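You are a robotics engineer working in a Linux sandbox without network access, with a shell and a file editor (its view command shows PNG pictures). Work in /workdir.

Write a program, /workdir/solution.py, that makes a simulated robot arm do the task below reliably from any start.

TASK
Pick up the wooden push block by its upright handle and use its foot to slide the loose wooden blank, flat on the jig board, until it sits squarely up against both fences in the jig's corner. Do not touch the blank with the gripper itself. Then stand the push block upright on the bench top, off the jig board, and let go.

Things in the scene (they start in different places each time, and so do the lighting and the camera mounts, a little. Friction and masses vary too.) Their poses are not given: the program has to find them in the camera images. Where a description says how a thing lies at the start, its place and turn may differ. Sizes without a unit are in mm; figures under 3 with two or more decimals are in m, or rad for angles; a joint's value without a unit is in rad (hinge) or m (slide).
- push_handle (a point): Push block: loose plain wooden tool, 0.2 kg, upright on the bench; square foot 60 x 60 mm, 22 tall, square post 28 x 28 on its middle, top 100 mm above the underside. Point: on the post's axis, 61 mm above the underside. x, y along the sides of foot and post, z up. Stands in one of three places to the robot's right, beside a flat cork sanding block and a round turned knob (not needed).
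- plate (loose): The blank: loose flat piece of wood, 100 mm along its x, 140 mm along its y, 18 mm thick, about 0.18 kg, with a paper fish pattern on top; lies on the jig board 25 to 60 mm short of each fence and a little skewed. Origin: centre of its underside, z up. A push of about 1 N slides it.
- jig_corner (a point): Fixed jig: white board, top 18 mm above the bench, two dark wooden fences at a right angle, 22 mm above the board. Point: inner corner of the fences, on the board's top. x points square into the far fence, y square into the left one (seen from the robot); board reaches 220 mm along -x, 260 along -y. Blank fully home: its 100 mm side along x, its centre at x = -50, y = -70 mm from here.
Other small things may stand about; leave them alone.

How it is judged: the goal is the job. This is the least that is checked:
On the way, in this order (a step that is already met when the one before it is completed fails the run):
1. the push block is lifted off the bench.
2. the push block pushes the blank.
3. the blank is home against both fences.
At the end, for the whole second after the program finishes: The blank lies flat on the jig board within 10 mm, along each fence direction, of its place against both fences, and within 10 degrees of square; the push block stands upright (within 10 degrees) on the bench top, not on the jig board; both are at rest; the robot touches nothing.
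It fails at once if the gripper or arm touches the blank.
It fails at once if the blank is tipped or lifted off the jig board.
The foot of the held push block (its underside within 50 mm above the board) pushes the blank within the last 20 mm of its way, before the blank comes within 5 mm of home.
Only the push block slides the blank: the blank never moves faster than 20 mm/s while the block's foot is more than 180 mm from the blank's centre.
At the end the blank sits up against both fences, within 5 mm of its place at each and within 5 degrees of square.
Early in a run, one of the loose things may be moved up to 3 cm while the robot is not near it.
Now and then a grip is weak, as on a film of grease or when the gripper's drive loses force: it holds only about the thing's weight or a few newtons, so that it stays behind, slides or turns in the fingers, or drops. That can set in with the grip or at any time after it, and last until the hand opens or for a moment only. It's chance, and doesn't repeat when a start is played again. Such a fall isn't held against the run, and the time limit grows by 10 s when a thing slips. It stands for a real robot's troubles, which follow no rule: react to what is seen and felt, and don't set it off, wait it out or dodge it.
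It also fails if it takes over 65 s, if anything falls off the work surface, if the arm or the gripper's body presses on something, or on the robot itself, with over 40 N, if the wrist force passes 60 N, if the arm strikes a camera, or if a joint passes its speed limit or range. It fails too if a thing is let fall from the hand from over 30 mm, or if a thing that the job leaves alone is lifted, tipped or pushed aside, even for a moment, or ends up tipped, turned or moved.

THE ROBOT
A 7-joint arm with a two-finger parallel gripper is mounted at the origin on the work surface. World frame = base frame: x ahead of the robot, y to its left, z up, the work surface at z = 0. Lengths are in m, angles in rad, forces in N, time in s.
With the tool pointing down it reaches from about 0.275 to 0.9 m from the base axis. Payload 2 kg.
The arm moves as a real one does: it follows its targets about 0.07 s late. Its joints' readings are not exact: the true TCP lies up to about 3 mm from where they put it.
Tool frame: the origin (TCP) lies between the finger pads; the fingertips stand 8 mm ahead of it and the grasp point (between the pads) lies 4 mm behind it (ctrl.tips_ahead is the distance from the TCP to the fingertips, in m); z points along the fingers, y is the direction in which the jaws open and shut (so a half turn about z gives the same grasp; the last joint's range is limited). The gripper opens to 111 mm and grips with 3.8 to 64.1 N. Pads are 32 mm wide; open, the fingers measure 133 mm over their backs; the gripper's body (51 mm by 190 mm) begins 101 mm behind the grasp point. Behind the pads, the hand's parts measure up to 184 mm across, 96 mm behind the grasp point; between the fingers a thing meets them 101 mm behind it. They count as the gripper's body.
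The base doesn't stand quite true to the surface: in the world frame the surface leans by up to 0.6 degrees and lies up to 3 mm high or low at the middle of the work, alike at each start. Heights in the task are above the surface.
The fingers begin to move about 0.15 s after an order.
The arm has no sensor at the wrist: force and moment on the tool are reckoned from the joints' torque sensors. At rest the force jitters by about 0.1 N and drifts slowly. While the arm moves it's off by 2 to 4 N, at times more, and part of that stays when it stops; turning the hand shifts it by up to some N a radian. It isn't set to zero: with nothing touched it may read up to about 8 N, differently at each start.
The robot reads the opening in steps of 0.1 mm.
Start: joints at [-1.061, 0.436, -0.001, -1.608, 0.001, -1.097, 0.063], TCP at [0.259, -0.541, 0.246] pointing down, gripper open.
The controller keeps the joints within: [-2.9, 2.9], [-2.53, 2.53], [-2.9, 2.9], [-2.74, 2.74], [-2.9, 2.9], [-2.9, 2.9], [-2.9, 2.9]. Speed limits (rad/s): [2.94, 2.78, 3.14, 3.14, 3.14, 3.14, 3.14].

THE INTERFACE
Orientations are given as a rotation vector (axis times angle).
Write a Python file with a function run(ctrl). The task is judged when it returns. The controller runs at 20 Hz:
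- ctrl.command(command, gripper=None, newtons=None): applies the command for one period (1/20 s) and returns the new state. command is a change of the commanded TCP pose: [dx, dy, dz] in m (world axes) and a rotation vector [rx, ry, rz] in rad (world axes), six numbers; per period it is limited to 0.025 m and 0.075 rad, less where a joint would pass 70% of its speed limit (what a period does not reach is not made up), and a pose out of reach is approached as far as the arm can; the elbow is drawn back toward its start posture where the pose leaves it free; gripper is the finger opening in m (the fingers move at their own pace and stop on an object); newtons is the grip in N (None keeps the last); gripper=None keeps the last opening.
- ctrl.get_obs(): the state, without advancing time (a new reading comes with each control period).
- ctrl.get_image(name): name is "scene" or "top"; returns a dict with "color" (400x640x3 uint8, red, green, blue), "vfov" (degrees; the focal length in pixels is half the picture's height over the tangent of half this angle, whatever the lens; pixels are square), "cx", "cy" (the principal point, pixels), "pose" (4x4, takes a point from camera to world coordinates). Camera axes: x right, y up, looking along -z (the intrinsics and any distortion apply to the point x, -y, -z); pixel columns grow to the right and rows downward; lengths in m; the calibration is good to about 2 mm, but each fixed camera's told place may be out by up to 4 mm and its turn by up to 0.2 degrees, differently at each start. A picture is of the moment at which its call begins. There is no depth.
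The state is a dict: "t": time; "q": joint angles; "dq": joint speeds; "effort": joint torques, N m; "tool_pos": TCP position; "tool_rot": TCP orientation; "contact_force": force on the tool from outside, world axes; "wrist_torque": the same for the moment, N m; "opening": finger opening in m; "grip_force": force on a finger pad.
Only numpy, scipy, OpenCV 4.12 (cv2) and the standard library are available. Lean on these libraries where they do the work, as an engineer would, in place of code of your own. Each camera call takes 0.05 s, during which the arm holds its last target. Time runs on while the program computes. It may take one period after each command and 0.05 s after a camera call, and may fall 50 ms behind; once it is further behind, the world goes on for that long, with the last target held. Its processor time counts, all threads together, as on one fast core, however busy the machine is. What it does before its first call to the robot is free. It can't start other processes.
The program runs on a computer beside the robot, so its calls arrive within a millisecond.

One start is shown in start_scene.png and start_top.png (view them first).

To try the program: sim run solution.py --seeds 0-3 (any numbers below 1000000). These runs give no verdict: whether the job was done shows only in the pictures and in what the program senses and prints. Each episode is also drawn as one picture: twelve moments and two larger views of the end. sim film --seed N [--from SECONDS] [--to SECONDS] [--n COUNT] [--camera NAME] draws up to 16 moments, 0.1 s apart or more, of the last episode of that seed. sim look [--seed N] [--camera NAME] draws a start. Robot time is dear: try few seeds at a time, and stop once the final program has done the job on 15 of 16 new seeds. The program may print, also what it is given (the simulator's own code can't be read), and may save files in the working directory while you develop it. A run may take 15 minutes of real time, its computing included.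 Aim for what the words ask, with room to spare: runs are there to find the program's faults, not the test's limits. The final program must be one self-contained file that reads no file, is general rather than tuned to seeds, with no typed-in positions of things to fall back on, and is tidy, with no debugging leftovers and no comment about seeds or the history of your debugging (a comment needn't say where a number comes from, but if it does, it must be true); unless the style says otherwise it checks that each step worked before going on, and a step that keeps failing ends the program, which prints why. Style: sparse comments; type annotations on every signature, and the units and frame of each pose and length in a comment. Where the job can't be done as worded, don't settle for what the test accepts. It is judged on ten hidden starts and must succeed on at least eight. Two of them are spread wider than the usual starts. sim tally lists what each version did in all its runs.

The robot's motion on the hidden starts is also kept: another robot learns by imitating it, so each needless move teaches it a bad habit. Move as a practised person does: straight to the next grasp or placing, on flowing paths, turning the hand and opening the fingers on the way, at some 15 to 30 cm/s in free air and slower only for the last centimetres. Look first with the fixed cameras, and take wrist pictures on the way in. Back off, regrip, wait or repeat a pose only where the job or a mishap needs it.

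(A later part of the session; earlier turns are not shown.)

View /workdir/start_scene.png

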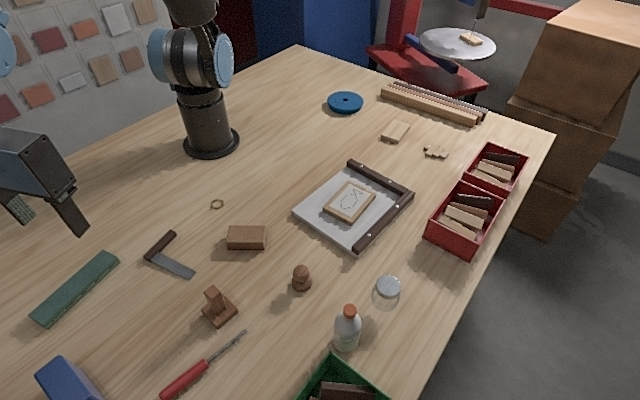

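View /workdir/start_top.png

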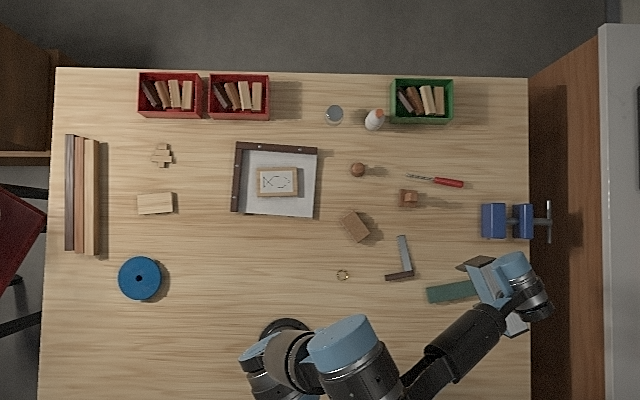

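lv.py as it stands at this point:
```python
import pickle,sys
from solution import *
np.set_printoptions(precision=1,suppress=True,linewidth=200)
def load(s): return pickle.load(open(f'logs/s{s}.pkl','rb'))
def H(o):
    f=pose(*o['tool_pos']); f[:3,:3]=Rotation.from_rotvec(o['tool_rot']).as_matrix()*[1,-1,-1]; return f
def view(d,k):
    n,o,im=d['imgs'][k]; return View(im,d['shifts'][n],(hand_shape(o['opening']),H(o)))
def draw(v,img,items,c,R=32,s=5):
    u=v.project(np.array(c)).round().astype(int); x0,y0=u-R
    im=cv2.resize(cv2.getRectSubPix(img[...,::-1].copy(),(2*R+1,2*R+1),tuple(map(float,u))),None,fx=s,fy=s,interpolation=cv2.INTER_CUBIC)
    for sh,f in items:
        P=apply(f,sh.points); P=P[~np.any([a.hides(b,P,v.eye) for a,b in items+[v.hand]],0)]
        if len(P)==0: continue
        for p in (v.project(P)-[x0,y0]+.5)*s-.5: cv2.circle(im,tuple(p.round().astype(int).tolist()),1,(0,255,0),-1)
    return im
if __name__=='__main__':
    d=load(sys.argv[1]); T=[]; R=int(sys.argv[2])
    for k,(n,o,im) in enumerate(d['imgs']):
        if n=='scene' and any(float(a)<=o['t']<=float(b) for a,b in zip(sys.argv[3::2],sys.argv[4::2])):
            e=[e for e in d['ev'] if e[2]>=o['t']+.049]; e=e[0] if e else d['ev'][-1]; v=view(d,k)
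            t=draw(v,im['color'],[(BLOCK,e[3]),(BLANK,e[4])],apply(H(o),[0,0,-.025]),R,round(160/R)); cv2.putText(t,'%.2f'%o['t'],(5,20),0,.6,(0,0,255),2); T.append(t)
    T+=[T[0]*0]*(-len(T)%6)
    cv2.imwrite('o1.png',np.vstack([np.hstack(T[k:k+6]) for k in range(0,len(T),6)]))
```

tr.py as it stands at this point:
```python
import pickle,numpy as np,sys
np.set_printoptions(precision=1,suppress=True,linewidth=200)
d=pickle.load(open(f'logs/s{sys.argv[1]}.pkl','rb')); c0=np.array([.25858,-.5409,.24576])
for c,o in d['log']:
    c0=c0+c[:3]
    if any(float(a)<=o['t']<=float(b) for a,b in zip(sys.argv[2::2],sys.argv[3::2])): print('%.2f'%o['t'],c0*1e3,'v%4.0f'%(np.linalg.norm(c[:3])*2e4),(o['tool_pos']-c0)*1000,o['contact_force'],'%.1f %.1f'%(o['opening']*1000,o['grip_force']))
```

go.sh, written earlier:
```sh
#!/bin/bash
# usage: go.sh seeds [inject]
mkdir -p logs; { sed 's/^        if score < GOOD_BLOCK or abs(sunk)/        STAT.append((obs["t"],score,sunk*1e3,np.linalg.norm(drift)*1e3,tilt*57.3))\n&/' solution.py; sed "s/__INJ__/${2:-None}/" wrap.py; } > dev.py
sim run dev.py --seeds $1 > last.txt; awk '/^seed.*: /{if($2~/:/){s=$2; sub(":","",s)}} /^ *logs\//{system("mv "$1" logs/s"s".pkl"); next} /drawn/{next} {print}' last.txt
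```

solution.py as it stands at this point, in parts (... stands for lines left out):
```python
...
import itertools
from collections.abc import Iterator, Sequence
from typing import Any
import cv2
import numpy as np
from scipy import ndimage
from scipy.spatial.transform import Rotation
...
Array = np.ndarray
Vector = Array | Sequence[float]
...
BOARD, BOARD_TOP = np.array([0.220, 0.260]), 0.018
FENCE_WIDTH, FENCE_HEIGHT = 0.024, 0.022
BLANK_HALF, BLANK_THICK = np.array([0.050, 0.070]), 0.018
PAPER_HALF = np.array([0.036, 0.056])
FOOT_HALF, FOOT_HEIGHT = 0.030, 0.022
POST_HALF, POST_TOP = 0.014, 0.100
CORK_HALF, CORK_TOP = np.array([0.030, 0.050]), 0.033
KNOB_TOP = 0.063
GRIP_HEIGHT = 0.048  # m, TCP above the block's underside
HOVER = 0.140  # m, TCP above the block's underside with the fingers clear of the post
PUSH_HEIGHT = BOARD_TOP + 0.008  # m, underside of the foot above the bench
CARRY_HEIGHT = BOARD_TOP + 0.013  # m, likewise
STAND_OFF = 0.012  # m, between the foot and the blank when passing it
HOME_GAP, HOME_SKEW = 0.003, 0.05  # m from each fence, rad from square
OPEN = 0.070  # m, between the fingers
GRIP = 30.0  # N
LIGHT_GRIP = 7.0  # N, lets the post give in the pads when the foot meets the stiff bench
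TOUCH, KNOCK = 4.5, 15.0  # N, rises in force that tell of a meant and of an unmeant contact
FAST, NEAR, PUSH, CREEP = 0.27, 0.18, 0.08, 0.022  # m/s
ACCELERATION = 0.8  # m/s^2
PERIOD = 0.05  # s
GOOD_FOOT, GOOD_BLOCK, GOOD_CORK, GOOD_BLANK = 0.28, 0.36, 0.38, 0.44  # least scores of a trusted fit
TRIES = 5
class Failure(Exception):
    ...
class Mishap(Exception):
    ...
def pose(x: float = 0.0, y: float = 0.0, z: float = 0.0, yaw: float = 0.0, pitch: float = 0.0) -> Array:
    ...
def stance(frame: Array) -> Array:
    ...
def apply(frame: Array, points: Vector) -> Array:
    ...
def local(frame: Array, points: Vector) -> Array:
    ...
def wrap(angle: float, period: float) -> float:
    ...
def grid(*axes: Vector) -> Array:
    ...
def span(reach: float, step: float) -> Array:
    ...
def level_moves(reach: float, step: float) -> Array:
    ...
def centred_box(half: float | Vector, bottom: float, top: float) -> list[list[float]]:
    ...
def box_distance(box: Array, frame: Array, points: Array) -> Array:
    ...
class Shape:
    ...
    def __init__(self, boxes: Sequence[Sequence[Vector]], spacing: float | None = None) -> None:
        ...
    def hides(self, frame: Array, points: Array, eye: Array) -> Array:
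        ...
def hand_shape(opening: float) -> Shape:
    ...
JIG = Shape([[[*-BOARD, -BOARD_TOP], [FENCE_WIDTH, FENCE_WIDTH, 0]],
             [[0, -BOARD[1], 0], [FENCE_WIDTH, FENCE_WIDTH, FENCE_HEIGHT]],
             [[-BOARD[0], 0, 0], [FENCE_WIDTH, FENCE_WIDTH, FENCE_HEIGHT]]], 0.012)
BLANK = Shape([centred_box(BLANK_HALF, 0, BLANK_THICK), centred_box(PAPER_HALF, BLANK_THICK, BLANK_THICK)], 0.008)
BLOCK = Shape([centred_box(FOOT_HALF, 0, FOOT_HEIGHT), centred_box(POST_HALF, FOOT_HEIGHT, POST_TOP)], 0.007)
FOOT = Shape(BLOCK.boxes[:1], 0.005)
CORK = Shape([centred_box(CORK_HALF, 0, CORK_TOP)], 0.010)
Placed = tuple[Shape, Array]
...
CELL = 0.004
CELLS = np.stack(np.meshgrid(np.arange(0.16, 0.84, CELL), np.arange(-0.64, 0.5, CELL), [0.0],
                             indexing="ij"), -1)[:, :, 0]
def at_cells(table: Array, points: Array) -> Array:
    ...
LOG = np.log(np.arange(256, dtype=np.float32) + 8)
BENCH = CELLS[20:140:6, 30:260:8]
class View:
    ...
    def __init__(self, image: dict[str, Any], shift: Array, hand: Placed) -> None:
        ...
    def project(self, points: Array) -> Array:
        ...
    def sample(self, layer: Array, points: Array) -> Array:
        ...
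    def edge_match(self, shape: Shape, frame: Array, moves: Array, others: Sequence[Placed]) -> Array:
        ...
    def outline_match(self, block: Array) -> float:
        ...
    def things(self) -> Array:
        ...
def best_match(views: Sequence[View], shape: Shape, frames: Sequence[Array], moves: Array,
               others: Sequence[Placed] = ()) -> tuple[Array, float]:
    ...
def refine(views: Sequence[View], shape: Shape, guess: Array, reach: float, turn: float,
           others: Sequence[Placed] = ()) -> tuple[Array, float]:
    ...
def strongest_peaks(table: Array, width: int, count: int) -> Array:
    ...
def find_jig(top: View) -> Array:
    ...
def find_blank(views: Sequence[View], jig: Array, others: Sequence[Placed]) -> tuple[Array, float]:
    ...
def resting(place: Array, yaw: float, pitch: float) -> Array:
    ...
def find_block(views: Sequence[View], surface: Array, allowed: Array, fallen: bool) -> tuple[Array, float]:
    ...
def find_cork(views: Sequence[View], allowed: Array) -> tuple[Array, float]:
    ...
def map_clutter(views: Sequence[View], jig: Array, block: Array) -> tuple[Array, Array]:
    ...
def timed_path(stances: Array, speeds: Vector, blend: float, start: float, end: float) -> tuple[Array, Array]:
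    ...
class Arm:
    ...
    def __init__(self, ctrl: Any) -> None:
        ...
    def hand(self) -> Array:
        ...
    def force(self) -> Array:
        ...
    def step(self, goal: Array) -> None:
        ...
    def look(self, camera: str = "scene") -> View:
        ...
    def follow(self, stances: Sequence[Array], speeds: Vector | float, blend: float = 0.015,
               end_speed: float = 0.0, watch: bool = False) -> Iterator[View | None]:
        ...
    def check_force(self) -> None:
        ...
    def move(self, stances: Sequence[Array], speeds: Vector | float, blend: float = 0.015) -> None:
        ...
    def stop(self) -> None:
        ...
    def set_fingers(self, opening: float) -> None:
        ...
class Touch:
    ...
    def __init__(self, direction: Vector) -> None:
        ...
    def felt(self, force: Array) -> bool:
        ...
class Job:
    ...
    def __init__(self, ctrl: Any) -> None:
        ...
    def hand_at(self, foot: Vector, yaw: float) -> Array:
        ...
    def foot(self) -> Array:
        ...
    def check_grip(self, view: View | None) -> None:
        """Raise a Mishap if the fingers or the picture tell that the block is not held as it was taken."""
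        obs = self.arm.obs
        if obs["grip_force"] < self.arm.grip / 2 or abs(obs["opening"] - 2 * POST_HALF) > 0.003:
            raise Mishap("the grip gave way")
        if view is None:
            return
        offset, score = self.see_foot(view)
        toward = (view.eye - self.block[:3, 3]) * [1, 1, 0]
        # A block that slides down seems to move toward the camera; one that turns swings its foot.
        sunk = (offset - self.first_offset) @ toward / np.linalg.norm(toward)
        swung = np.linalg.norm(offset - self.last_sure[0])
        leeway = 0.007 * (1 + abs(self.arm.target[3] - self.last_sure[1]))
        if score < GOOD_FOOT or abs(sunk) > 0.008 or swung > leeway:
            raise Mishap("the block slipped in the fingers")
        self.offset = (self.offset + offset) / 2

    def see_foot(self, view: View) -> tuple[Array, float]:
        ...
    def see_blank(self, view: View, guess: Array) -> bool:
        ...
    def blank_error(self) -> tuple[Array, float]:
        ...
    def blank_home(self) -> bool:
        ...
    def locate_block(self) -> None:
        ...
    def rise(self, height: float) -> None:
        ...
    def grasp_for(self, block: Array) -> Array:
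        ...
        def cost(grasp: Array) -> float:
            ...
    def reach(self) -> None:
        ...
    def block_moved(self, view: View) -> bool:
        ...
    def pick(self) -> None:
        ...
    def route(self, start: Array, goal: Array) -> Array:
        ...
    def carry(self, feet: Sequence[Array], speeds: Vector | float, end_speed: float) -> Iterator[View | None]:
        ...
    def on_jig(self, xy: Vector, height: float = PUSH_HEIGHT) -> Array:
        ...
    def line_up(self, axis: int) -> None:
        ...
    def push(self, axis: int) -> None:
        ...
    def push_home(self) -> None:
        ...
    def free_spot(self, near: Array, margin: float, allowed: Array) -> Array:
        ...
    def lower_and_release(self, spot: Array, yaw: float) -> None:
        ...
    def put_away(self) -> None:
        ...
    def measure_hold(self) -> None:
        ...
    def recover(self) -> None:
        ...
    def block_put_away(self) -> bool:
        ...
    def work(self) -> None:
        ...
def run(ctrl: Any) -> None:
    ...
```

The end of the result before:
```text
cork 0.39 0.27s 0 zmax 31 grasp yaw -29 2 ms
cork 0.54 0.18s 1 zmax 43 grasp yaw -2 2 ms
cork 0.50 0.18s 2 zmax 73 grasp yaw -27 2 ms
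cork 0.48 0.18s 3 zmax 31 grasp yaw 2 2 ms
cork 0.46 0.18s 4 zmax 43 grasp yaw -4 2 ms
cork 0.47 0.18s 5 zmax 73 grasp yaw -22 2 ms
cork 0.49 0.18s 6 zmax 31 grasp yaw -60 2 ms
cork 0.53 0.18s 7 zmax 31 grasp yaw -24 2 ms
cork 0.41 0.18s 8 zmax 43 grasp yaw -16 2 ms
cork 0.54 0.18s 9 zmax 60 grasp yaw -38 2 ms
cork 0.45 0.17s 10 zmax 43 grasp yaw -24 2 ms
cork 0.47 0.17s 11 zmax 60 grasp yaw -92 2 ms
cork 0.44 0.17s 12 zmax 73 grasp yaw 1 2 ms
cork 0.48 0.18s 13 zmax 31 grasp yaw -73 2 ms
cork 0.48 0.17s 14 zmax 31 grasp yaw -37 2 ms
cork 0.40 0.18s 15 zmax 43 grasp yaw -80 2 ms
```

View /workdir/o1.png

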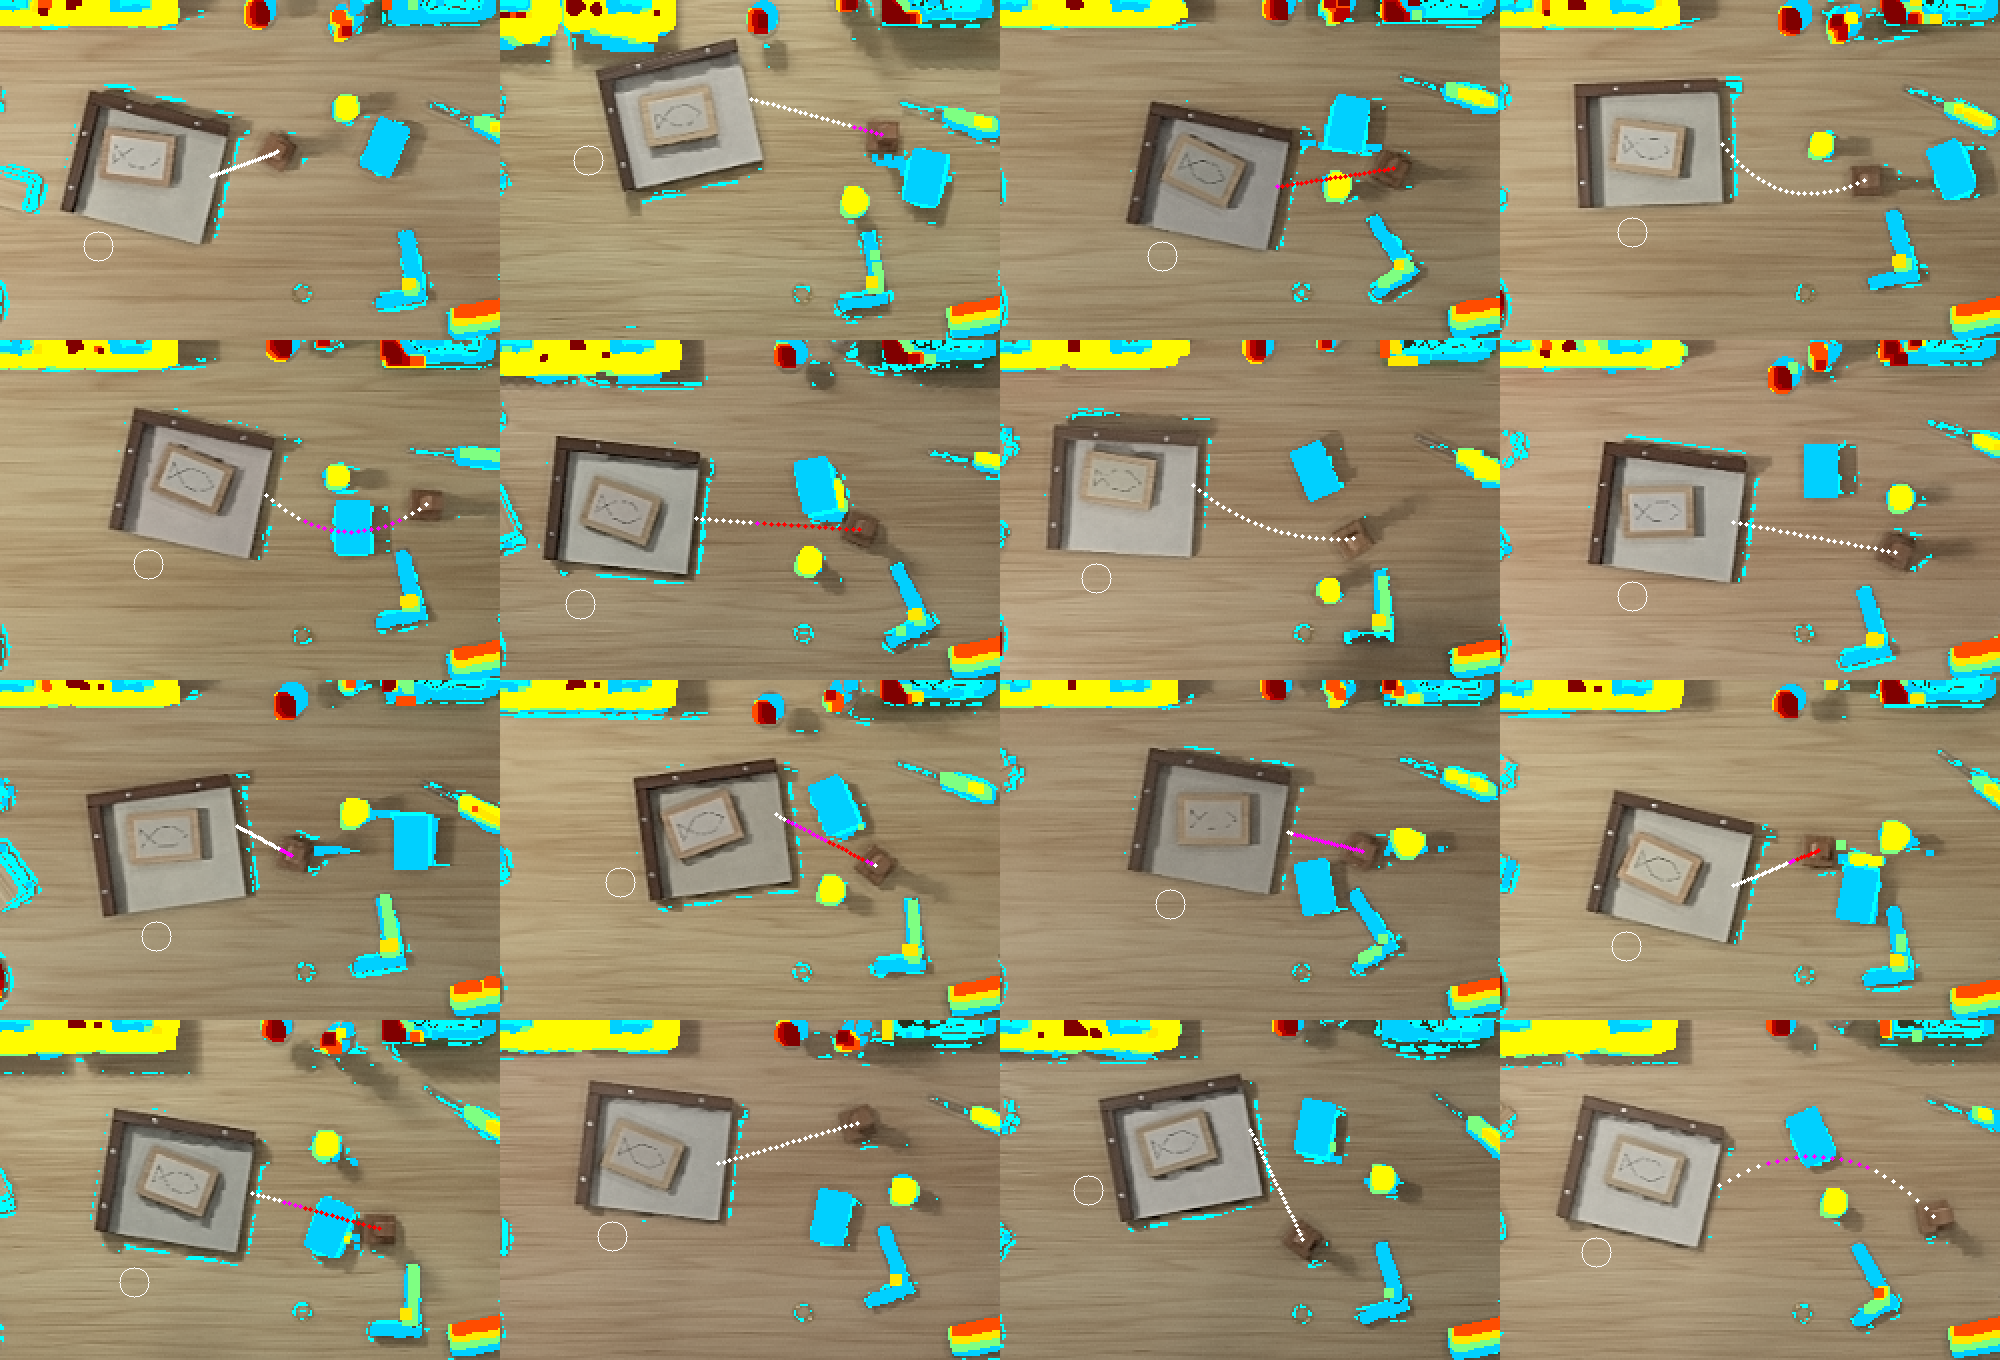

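```bash
cd /workdir; ./go.sh 8-12; ./go.sh 2
```

```text
seed 8: stopped at 0.00 s: the program stopped with an error, or used up its computing time (0.0 s)
  peaks (forces smoothed over 0.04 s; joint_speed as a share of its limit): {'wrist_N': 0.0, 'joint_speed': 0.0}
  printed:
    Traceback (most recent call last):
      File "/workdir/dev.py", line 4, in <module>
        _run=run; STAT=[]
             ^^^
    NameError: name 'run' is not defined
seed 9: stopped at 0.00 s: the program stopped with an error, or used up its computing time (0.0 s)
  peaks (forces smoothed over 0.04 s; joint_speed as a share of its limit): {'wrist_N': 0.0, 'joint_speed': 0.0}
  printed:
    Traceback (most recent call last):
      File "/workdir/dev.py", line 4, in <module>
        _run=run; STAT=[]
             ^^^
    NameError: name 'run' is not defined
seed 10: stopped at 0.00 s: the program stopped with an error, or used up its computing time (0.0 s)
  peaks (forces smoothed over 0.04 s; joint_speed as a share of its limit): {'wrist_N': 0.0, 'joint_speed': 0.0}
  printed:
    Traceback (most recent call last):
      File "/workdir/dev.py", line 4, in <module>
        _run=run; STAT=[]
             ^^^
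    NameError: name 'run' is not defined
seed 11: stopped at 0.00 s: the program stopped with an error, or used up its computing time (0.0 s)
  peaks (forces smoothed over 0.04 s; joint_speed as a share of its limit): {'wrist_N': 0.0, 'joint_speed': 0.0}
  printed:
    Traceback (most recent call last):
      File "/workdir/dev.py", line 4, in <module>
        _run=run; STAT=[]
             ^^^
    NameError: name 'run' is not defined
seed 12: stopped at 0.00 s: the program stopped with an error, or used up its computing time (0.0 s)
  peaks (forces smoothed over 0.04 s; joint_speed as a share of its limit): {'wrist_N': 0.0, 'joint_speed': 0.0}
  printed:
    Traceback (most recent call last):
      File "/workdir/dev.py", line 4, in <module>
        _run=run; STAT=[]
             ^^^
    NameError: name 'run' is not defined
5 run
seed 2: stopped at 0.00 s: the program stopped with an error, or used up its computing time (0.0 s)
  peaks (forces smoothed over 0.04 s; joint_speed as a share of its limit): {'wrist_N': 0.0, 'joint_speed': 0.0}
  printed:
    Traceback (most recent call last):
      File "/workdir/dev.py", line 4, in <module>
        _run=run; STAT=[]
             ^^^
    NameError: name 'run' is not defined
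1 run
sed: -e expression #1, char 107: unknown option to 's'
sed: -e expression #1, char 107: unknown option to 's'
```

```bash
cd /workdir; cat > mk.py <<'E'
import sys
s=open('solution.py').read()
k='        if score < GOOD_FOOT or abs(sunk)'; assert k in s
s=s.replace(k,'        STAT.append((obs["t"],score,sunk*1e3,swung*1e3,swung/leeway*10))\n'+k)
s+=open('wrap.py').read().replace('__INJ__',sys.argv[1]); compile(s,'dev','exec'); open('dev.py','w').write(s)
E
sed -i 's/^mkdir.*/python3 mk.py "${2:-None}" || exit 1/' go.sh; ./go.sh 8-12; ./go.sh 2
```

```text
seed 8: ran (12.14 s, 0.24 s of it while the program computed)
  peaks (forces smoothed over 0.04 s; joint_speed as a share of its limit): {'wrist_N': 14.09, 'joint_speed': 0.26}
  printed:
     0.29 __init__ blk [ 487.  -165.     0.    72.8   -0. ] gap [29.6 44.7] -3.1 off [0. 0.] 
    1.44 moved [ 503.7 -163.     0.    72.8   -0. ]
     3.19 pick     blk [ 504.7 -164.7    0.   -17.2   -0.1] gap [28.9 44.8] -2.3 off [ 0.7 -1. ] 
     5.74 push     blk [533.5  37.9  27.2   7.9  -0.2] gap [28.9 -0.3] -0.7 off [-0.2 -3. ] foot@jig [ -77.2 -167.3    9.3]
     8.09 push     blk [465.8 127.3  26.4   7.9   0.3] gap [ 0.  -2.3] 1.1 off [-0.3 -3.5] foot@jig [-131.4  -69.9    8.3]
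    10.04 lower_an blk [324.  104.    0.    7.9   0. ] gap [ 0.  -2.3] 1.1 off [ 2.  -3.7] z -4.4
    10.79 locate_b blk [327.3 101.    0.    8.8  -0. ] gap [ 0.  -2.3] 1.1 off [ 2.  -3.7] 
    Done: the blank is home and the push block stands on the bench.
    grip checks: min score 0.40, sunk -2.3..4.0, drift 3.5, swing share x10 5.1; last [9.1 0.5 2.6 1.5 2.2]
seed 9: ran (12.46 s, 0.21 s of it while the program computed)
  peaks (forces smoothed over 0.04 s; joint_speed as a share of its limit): {'wrist_N': 13.26, 'joint_speed': 0.26}
  printed:
     0.31 __init__ blk [ 466.  -332.3    0.    52.    -0. ] gap [34.7 25.3] 11.8 off [0. 0.] 
    1.46 moved [ 484.3 -324.     0.    51.2   -0. ]
     2.71 pick     blk [ 482.8 -325.1    0.   -38.8   -0.1] gap [35.7 25.2] 11.4 off [-1.3 -0.7] 
     5.46 push     blk [560.1 -54.4  27.2   8.1  -0.1] gap [32.9 -3. ] 1.8 off [0.7 2.7] foot@jig [ -81.4 -166.1    9.4]
     7.86 push     blk [495.8  37.5  26.1   8.1   0.3] gap [ 0.  -2.4] -0.4 off [1.  2.8] foot@jig [-132.   -65.9    8.2]
    10.36 lower_an blk [432.  176.    0.    8.1   0. ] gap [ 0.  -2.4] -0.4 off [0.5 1.5] z -9.0
    11.16 locate_b blk [434.3 171.3   0.   13.2  -0. ] gap [ 0.  -2.4] -0.4 off [0.5 1.5] 
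    Done: the blank is home and the push block stands on the bench.
    grip checks: min score 0.49, sunk -4.2..1.5, drift 4.3, swing share x10 6.2; last [ 9.1  0.6 -1.6  1.   1.4]
seed 10: ran (11.87 s, 0.27 s of it while the program computed)
  peaks (forces smoothed over 0.04 s; joint_speed as a share of its limit): {'wrist_N': 13.76, 'joint_speed': 0.25}
  printed:
     0.31 __init__ blk [ 495.7 -308.     0.    67.5   -0. ] gap [41.8 54.3] 10.3 off [0. 0.] 
     2.76 pick     blk [ 495.9 -312.     0.   -22.5   -0.1] gap [41.1 56.2] 10.3 off [ 0.3 -3.3] 
     5.41 push     blk [555.8 -58.6  26.9 -10.4  -0.1] gap [35.5  0. ] -0.0 off [ 2.3 -2.7] foot@jig [ -86.8 -171.1    9. ]
     7.81 push     blk [529.7  50.5  26.2 -10.2   0.2] gap [-0.3 -0.4] -0.0 off [ 0.7 -0.7] foot@jig [-131.2  -69.     8.3]
     9.76 lower_an blk [388.   76.    0.  -10.4   0. ] gap [-0.3 -0.4] -0.0 off [ 1.5 -2.8] z -4.4
    10.51 locate_b blk [390.7  72.7   0.  -10.4  -0. ] gap [-0.3 -0.4] -0.0 off [ 1.5 -2.8] 
    Done: the blank is home and the push block stands on the bench.
    grip checks: min score 0.39, sunk -3.1..1.3, drift 4.3, swing share x10 6.2; last [8.8 0.4 1.2 3.2 4.6]
seed 11: ran (13.01 s, 0.21 s of it while the program computed)
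  peaks (forces smoothed over 0.04 s; joint_speed as a share of its limit): {'wrist_N': 12.41, 'joint_speed': 0.33}
  printed:
     0.31 __init__ blk [ 496.7 -219.3    0.    -1.7   -0. ] gap [55.4 28.4] -11.0 off [0. 0.] 
     3.01 pick     blk [ 491.  -219.1    0.   -91.7   -0.1] gap [55.1 29.7] -11.0 off [-5.7  1. ] 
     6.31 push     blk [444.   22.   26.7 -13.8  -0. ] gap [56.9  1.5] 0.4 off [-8.7 -5.3] foot@jig [-104.7 -173.1    8.7]
     9.01 push     blk [443.7 128.7  26.5 -13.7   0.2] gap [0.  1.2] -0.4 off [-10.2  -3. ] foot@jig [-131.9  -71.1    8.4]
    10.96 lower_an blk [304.  164.    0.  -13.8   0. ] gap [0.  1.2] -0.4 off [-7.7 -4.7] z -4.3
    11.71 locate_b blk [306.3 160.3   0.  -16.3  -0. ] gap [0.  1.2] -0.4 off [-7.7 -4.7] 
    Done: the blank is home and the push block stands on the bench.
    grip checks: min score 0.53, sunk -3.2..6.6, drift 6.1, swing share x10 8.7; last [10.   0.5  2.   1.3  1.9]
seed 12: ran (19.17 s, 0.37 s of it while the program computed)
  peaks (forces smoothed over 0.04 s; joint_speed as a share of its limit): {'wrist_N': 12.6, 'joint_speed': 0.25}
  printed:
     0.30 __init__ blk [ 420.3 -342.3    0.     1.7   -0. ] gap [44.9 50.7] -11.5 off [0. 0.] 
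     2.65 pick     blk [ 420.3 -341.4    0.     1.7   -0.1] gap [44.6 52.3] -11.2 off [-0.3  1.7] 
     5.90 push     blk [511.6  11.3  26.8  -9.3  -0.1] gap [44.2  0.6] -0.7 off [ 0.7 -2.3] foot@jig [ -90.5 -169.2    8.9]
     7.15 push     blk [425.4  68.8  27.   -9.3  -0.2] gap [44.2  0.6] -0.7 off [-0.7 -2.7] foot@jig [-189.7 -115.3    9. ]
    7.2 s: the block slipped in the fingers
     7.41 measure_ blk [417.2  97.3  15.   -8.8  -5.9] gap [44.  -0.1] -0.7 off [-0.3  1.7] held [ -6.    3.  -60.9   0.    0. ]
     8.61 lower_an blk [416.   96.   18.   -9.2   0. ] gap [44.  -0.1] -0.7 off [-0.3  1.7] z 8.5
     8.86 locate_b blk [422.3  85.3  18.  -10.9  -0. ] gap [44.  -0.1] -0.7 off [-0.3  1.7] 
     9.61 pick     blk [420.8  79.1  18.  -11.   -0. ] gap [44.4 -0.7] -1.5 off [-1.7 -5.3] 
    10.86 push     blk [461.1 117.3  27.2  -9.2  -0.1] gap [44.4 -0.7] -1.5 off [-1. -6.] foot@jig [-158.8  -71.     9.3]
    10.9 s: the block slipped in the fingers
    11.12 measure_ blk [466.2 115.6  26.6  -9.3  -5.8] gap [25.9  0.5] -1.1 off [-1.7 -5.3] held [  4.8  -3.  -47.8   0.    0. ]
    12.02 lower_an blk [452.  116.   18.   -9.2   0. ] gap [25.9  0.5] -1.1 off [-1.7 -5.3] z 16.3
    12.27 locate_b blk [448.  118.7  18.  -10.9  -0. ] gap [25.9  0.5] -1.1 off [-1.7 -5.3] 
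    13.02 pick     blk [447.4 110.7  18.  -11.   -0.1] gap [26.3  0.2] -1.8 off [-0.7 -6.7] 
    14.92 push     blk [497.  114.   26.1  -9.2   0.3] gap [-3.2 -0.6] -0.7 off [ 3.3 -7. ] foot@jig [-120.8  -71.2    8. ]
    17.07 lower_an blk [516.  292.    0.   -9.2   0. ] gap [-3.2 -0.6] -0.7 off [-0.2 -8.7] z -2.6
    17.82 locate_b blk [514.3 287.3   0.   -3.3  -0. ] gap [-3.2 -0.6] -0.7 off [-0.2 -8.7] 
    Done: the blank is home and the push block stands on the bench.
    grip checks: min score 0.44, sunk -3.7..7.1, drift 8.3, swing share x10 11.9; last [16.2  0.5  2.5  3.2  4.6]
5 run
seed 2: ran (1.54 s, 0.14 s of it while the program computed)
  peaks (forces smoothed over 0.04 s; joint_speed as a share of its limit): {'wrist_N': 0.04, 'joint_speed': 0.0}
  printed:
    Stopped: the blank or the push block cannot be made out.
1 run
```

```bash
cd /workdir; python3 lv.py 12 32 5.8 7.4 9.5 11.2 14.2 15; python3 tr.py 12 6.4 7.3 10.3 11 14.2 15| cut -c1-100; python3 - <<'E'
from lv import *
print(np.array(load(12)['stat'])[12:])
d=load(2); mm=lambda f: stance(f)[[0,1,3]]*[1e3,1e3,57.3]
V=[View(im,np.zeros(3),(hand_shape(.11),H(o))) for n,o,im in d['imgs']]
a=find_jig(V[0]); b,sb=refine(V[1:],JIG,a,.018,.02); jig=pose(*(stance(a)+stance(b))/2)
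for v,j in zip(V,(a,b)): v.eye=v.eye+jig[:3,3]-j[:3,3]
off=box_distance(JIG.boxes[0],jig,CELLS)
bl,s=find_blank(V,jig,[(JIG,jig)]); bk,sk=find_block(V,(off<0)*BOARD_TOP,off>.015,False)
print(mm(a),mm(b),sb,mm(np.linalg.inv(jig)@bl),s,mm(bk),sk)
E
```

View /workdir/o1.png

```text
6.45 [445.3   8.5  75.5] v 270 [ 9.6 -4.3  0.8] [ 3.3  2.2 -2.9] 27.9 29.9
6.50 [436.4  10.   75.5] v 180 [12.3 -3.7  1. ] [ 4.3  2.6 -3.2] 27.9 29.9
6.55 [428.3  11.3  75.5] v 164 [11.6 -3.1  0.9] [ 2.4  2.5 -2.9] 27.9 29.9
6.60 [420.   14.   75.5] v 174 [10.  -4.3  0.8] [ 2.2  1.6 -3.2] 27.9 29.9
6.70 [415.5  19.3  75.5] v 140 [ 1.6 -6.1  1.4] [ 1.1  1.4 -2. ] 27.9 29.9
6.75 [414.5  24.4  75.5] v 103 [ 1.6 -8.2  1.7] [ 2.6  1.5 -1.2] 27.9 29.9
6.80 [415.   31.   75.5] v 131 [ 0.6 -9.8  1.7] [ 2.7  1.7 -2. ] 27.9 29.9
6.85 [416.7  43.9  75.5] v 261 [ -1.2 -16.3   1.6] [ 2.   1.  -2.7] 27.9 29.9
6.95 [418.4  57.3  75.5] v 270 [ -0.5 -12.5   1.3] [ 3.6  2.2 -2.4] 27.9 29.9
7.00 [419.5  66.2  75.5] v 180 [ -0.7 -13.2   1.2] [ 3.6  2.8 -2.3] 27.9 29.9
7.05 [420.6  75.2  75.5] v 180 [ -0.6 -12.4   1.1] [ 3.5  3.5 -2.5] 27.9 29.9
7.10 [422.3  88.6  75.5] v 270 [ -1.  -15.8   1. ] [ 2.6  1.9 -2.4] 27.9 29.9
7.20 [422.3  88.6  75.5] v   0 [1.3 2.5 0.8] [ 2.6  5.9 -2.9] 27.9 29.9
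7.25 [422.3  88.6  75.5] v   0 [1.  4.3 0.5] [ 1.6  4.5 -2.7] 27.9 29.9
7.30 [422.3  88.6  75.5] v   0 [0.5 3.2 0.5] [ 1.1  3.7 -2.5] 27.9 29.9
10.31 [421.4 131.2  76.1] v 178 [-9.7  2.4  4.1] [ 1.   4.3 -3.5] 27.9 29.9
10.41 [430.6 129.7  74.5] v 189 [-6.8  2.4  2.9] [ 2.   3.8 -2.5] 27.9 29.9
10.46 [432.4 129.5  74.3] v  36 [-3.6  0.6  1.6] [ 2.3  3.5 -2.9] 27.9 29.9
10.51 [436.4 129.   74.3] v  80 [-2.9 -0.9  0.2] [ 2.4  2.7 -3.3] 27.9 29.9
10.56 [442.3 128.2  74.3] v 120 [-5.7 -1.6 -0.5] [ 1.1  2.5 -2.9] 27.9 29.9
10.66 [448.3 127.5  74.3] v 120 [-4.4 -1.7 -0.1] [ 2.   3.2 -3. ] 27.9 29.9
10.71 [452.2 127.   74.3] v  80 [-5.4 -1.1  0.4] [-0.4  2.7 -2.5] 27.9 29.9
10.76 [456.2 126.5  74.3] v  80 [-5.3 -0.6  0.9] [ 0.5  2.4 -2. ] 27.9 29.9
10.81 [462.2 125.7  74.3] v 120 [-6.5  0.2  1.2] [ 0.7  2.7 -2.3] 27.9 29.9
10.91 [462.2 125.7  74.3] v   0 [ 2.1 -0.5  0.9] [ 2.8  1.8 -2.6] 27.9 29.9
10.96 [462.2 125.7  74.3] v   0 [ 2.2 -0.9  0.3] [ 1.   1.3 -2.9] 27.9 29.9
14.22 [484.5 123.1  74.7] v  80 [-4.7  0.3  1. ] [ 1.3  3.2 -2.4] 27.9 29.9
14.32 [486.2 122.8  74.7] v  34 [ 0.1 -0.4  0.4] [ 2.1  4.  -2.4] 27.9 29.9
14.37 [487.3 122.7  74.7] v  22 [-0.6 -0.7  0.1] [ 1.6  3.7 -2.6] 27.9 29.9
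14.42 [488.4 122.5  74.7] v  22 [-1.5 -0.8  0.2] [ 0.9  3.7 -2.6] 27.9 29.9
14.47 [490.  122.3  74.7] v  33 [-2.4 -0.5  0.4] [ 0.9  3.6 -2.3] 27.9 29.9
14.57 [491.6 122.   74.7] v  33 [-1.3 -0.   0.9] [ 1.2  3.4 -2.8] 27.9 29.9
14.62 [492.7 121.9  74.7] v  22 [-1.4  0.1  1. ] [ 1.   3.6 -2.8] 27.9 29.9
14.67 [493.8 121.7  74.7] v  22 [-1.4  0.1  1. ] [ 1.3  3.8 -3. ] 27.9 29.9
14.72 [495.4 121.5  74.7] v  33 [-2.2  0.   0.9] [ 0.   3.6 -2.6] 27.9 29.9
14.82 [497.1 121.2  74.7] v  33 [-3.2 -0.3  0.3] [-2.7  4.4 -1.7] 27.9 29.9
14.87 [498.1 121.   74.7] v  22 [-4.1 -0.3  0.1] [-4.7  4.3 -0.7] 27.9 29.9
14.97 [497.6 121.1  75.5] v  20 [-3.3 -0.7 -1. ] [-6.1  5.4 -0.9] 27.8 30.0
[[ 5.9  0.5  4.2  4.7  6.7]
 [ 6.2  0.5  3.7  4.4  6.3]
 [ 6.4  0.5  4.5  5.   7.1]
 [ 6.7  0.4  5.9  6.5  9.3]
 [ 6.9  0.5  1.1  2.2  3.1]
 [ 7.2  0.5  7.1  8.  11.4]
 [ 9.9  0.5  0.4  0.7  0.9]
 [10.1  0.5  3.   3.1  4.3]
 [10.4  0.5 -2.7  2.9  4. ]
 [10.6  0.5  2.4  3.1  4.4]
 [10.9  0.5  6.7  8.3 11.9]
 [13.3  0.4  0.   0.   0. ]
 [13.5  0.5  0.3  1.1  1.5]
 [13.8  0.5 -0.1  1.9  2.6]
 [14.   0.5 -0.7  1.3  1.9]
 [14.3  0.5 -0.   1.2  1.7]
 [14.5  0.5  3.2  4.1  5.8]
 [14.8  0.5  4.1  5.2  7.4]
 [14.9  0.5  2.1  2.9  4.2]
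 [15.2  0.5 -1.   1.4  2. ]
 [15.4  0.5 -0.7  1.2  1.7]
 [15.7  0.5  1.6  2.2  3.2]
 [15.9  0.6  2.4  3.2  4.6]
 [16.2  0.5  2.5  3.2  4.6]]
[608.4  88.9 -12. ] [602.1  94.3 -12.1] 0.7066575232732284 [ -90.3 -103.4  -12.2] 0.573429068862562 [ 612.3 -283.3   77.1] 0.3203119449835611
```

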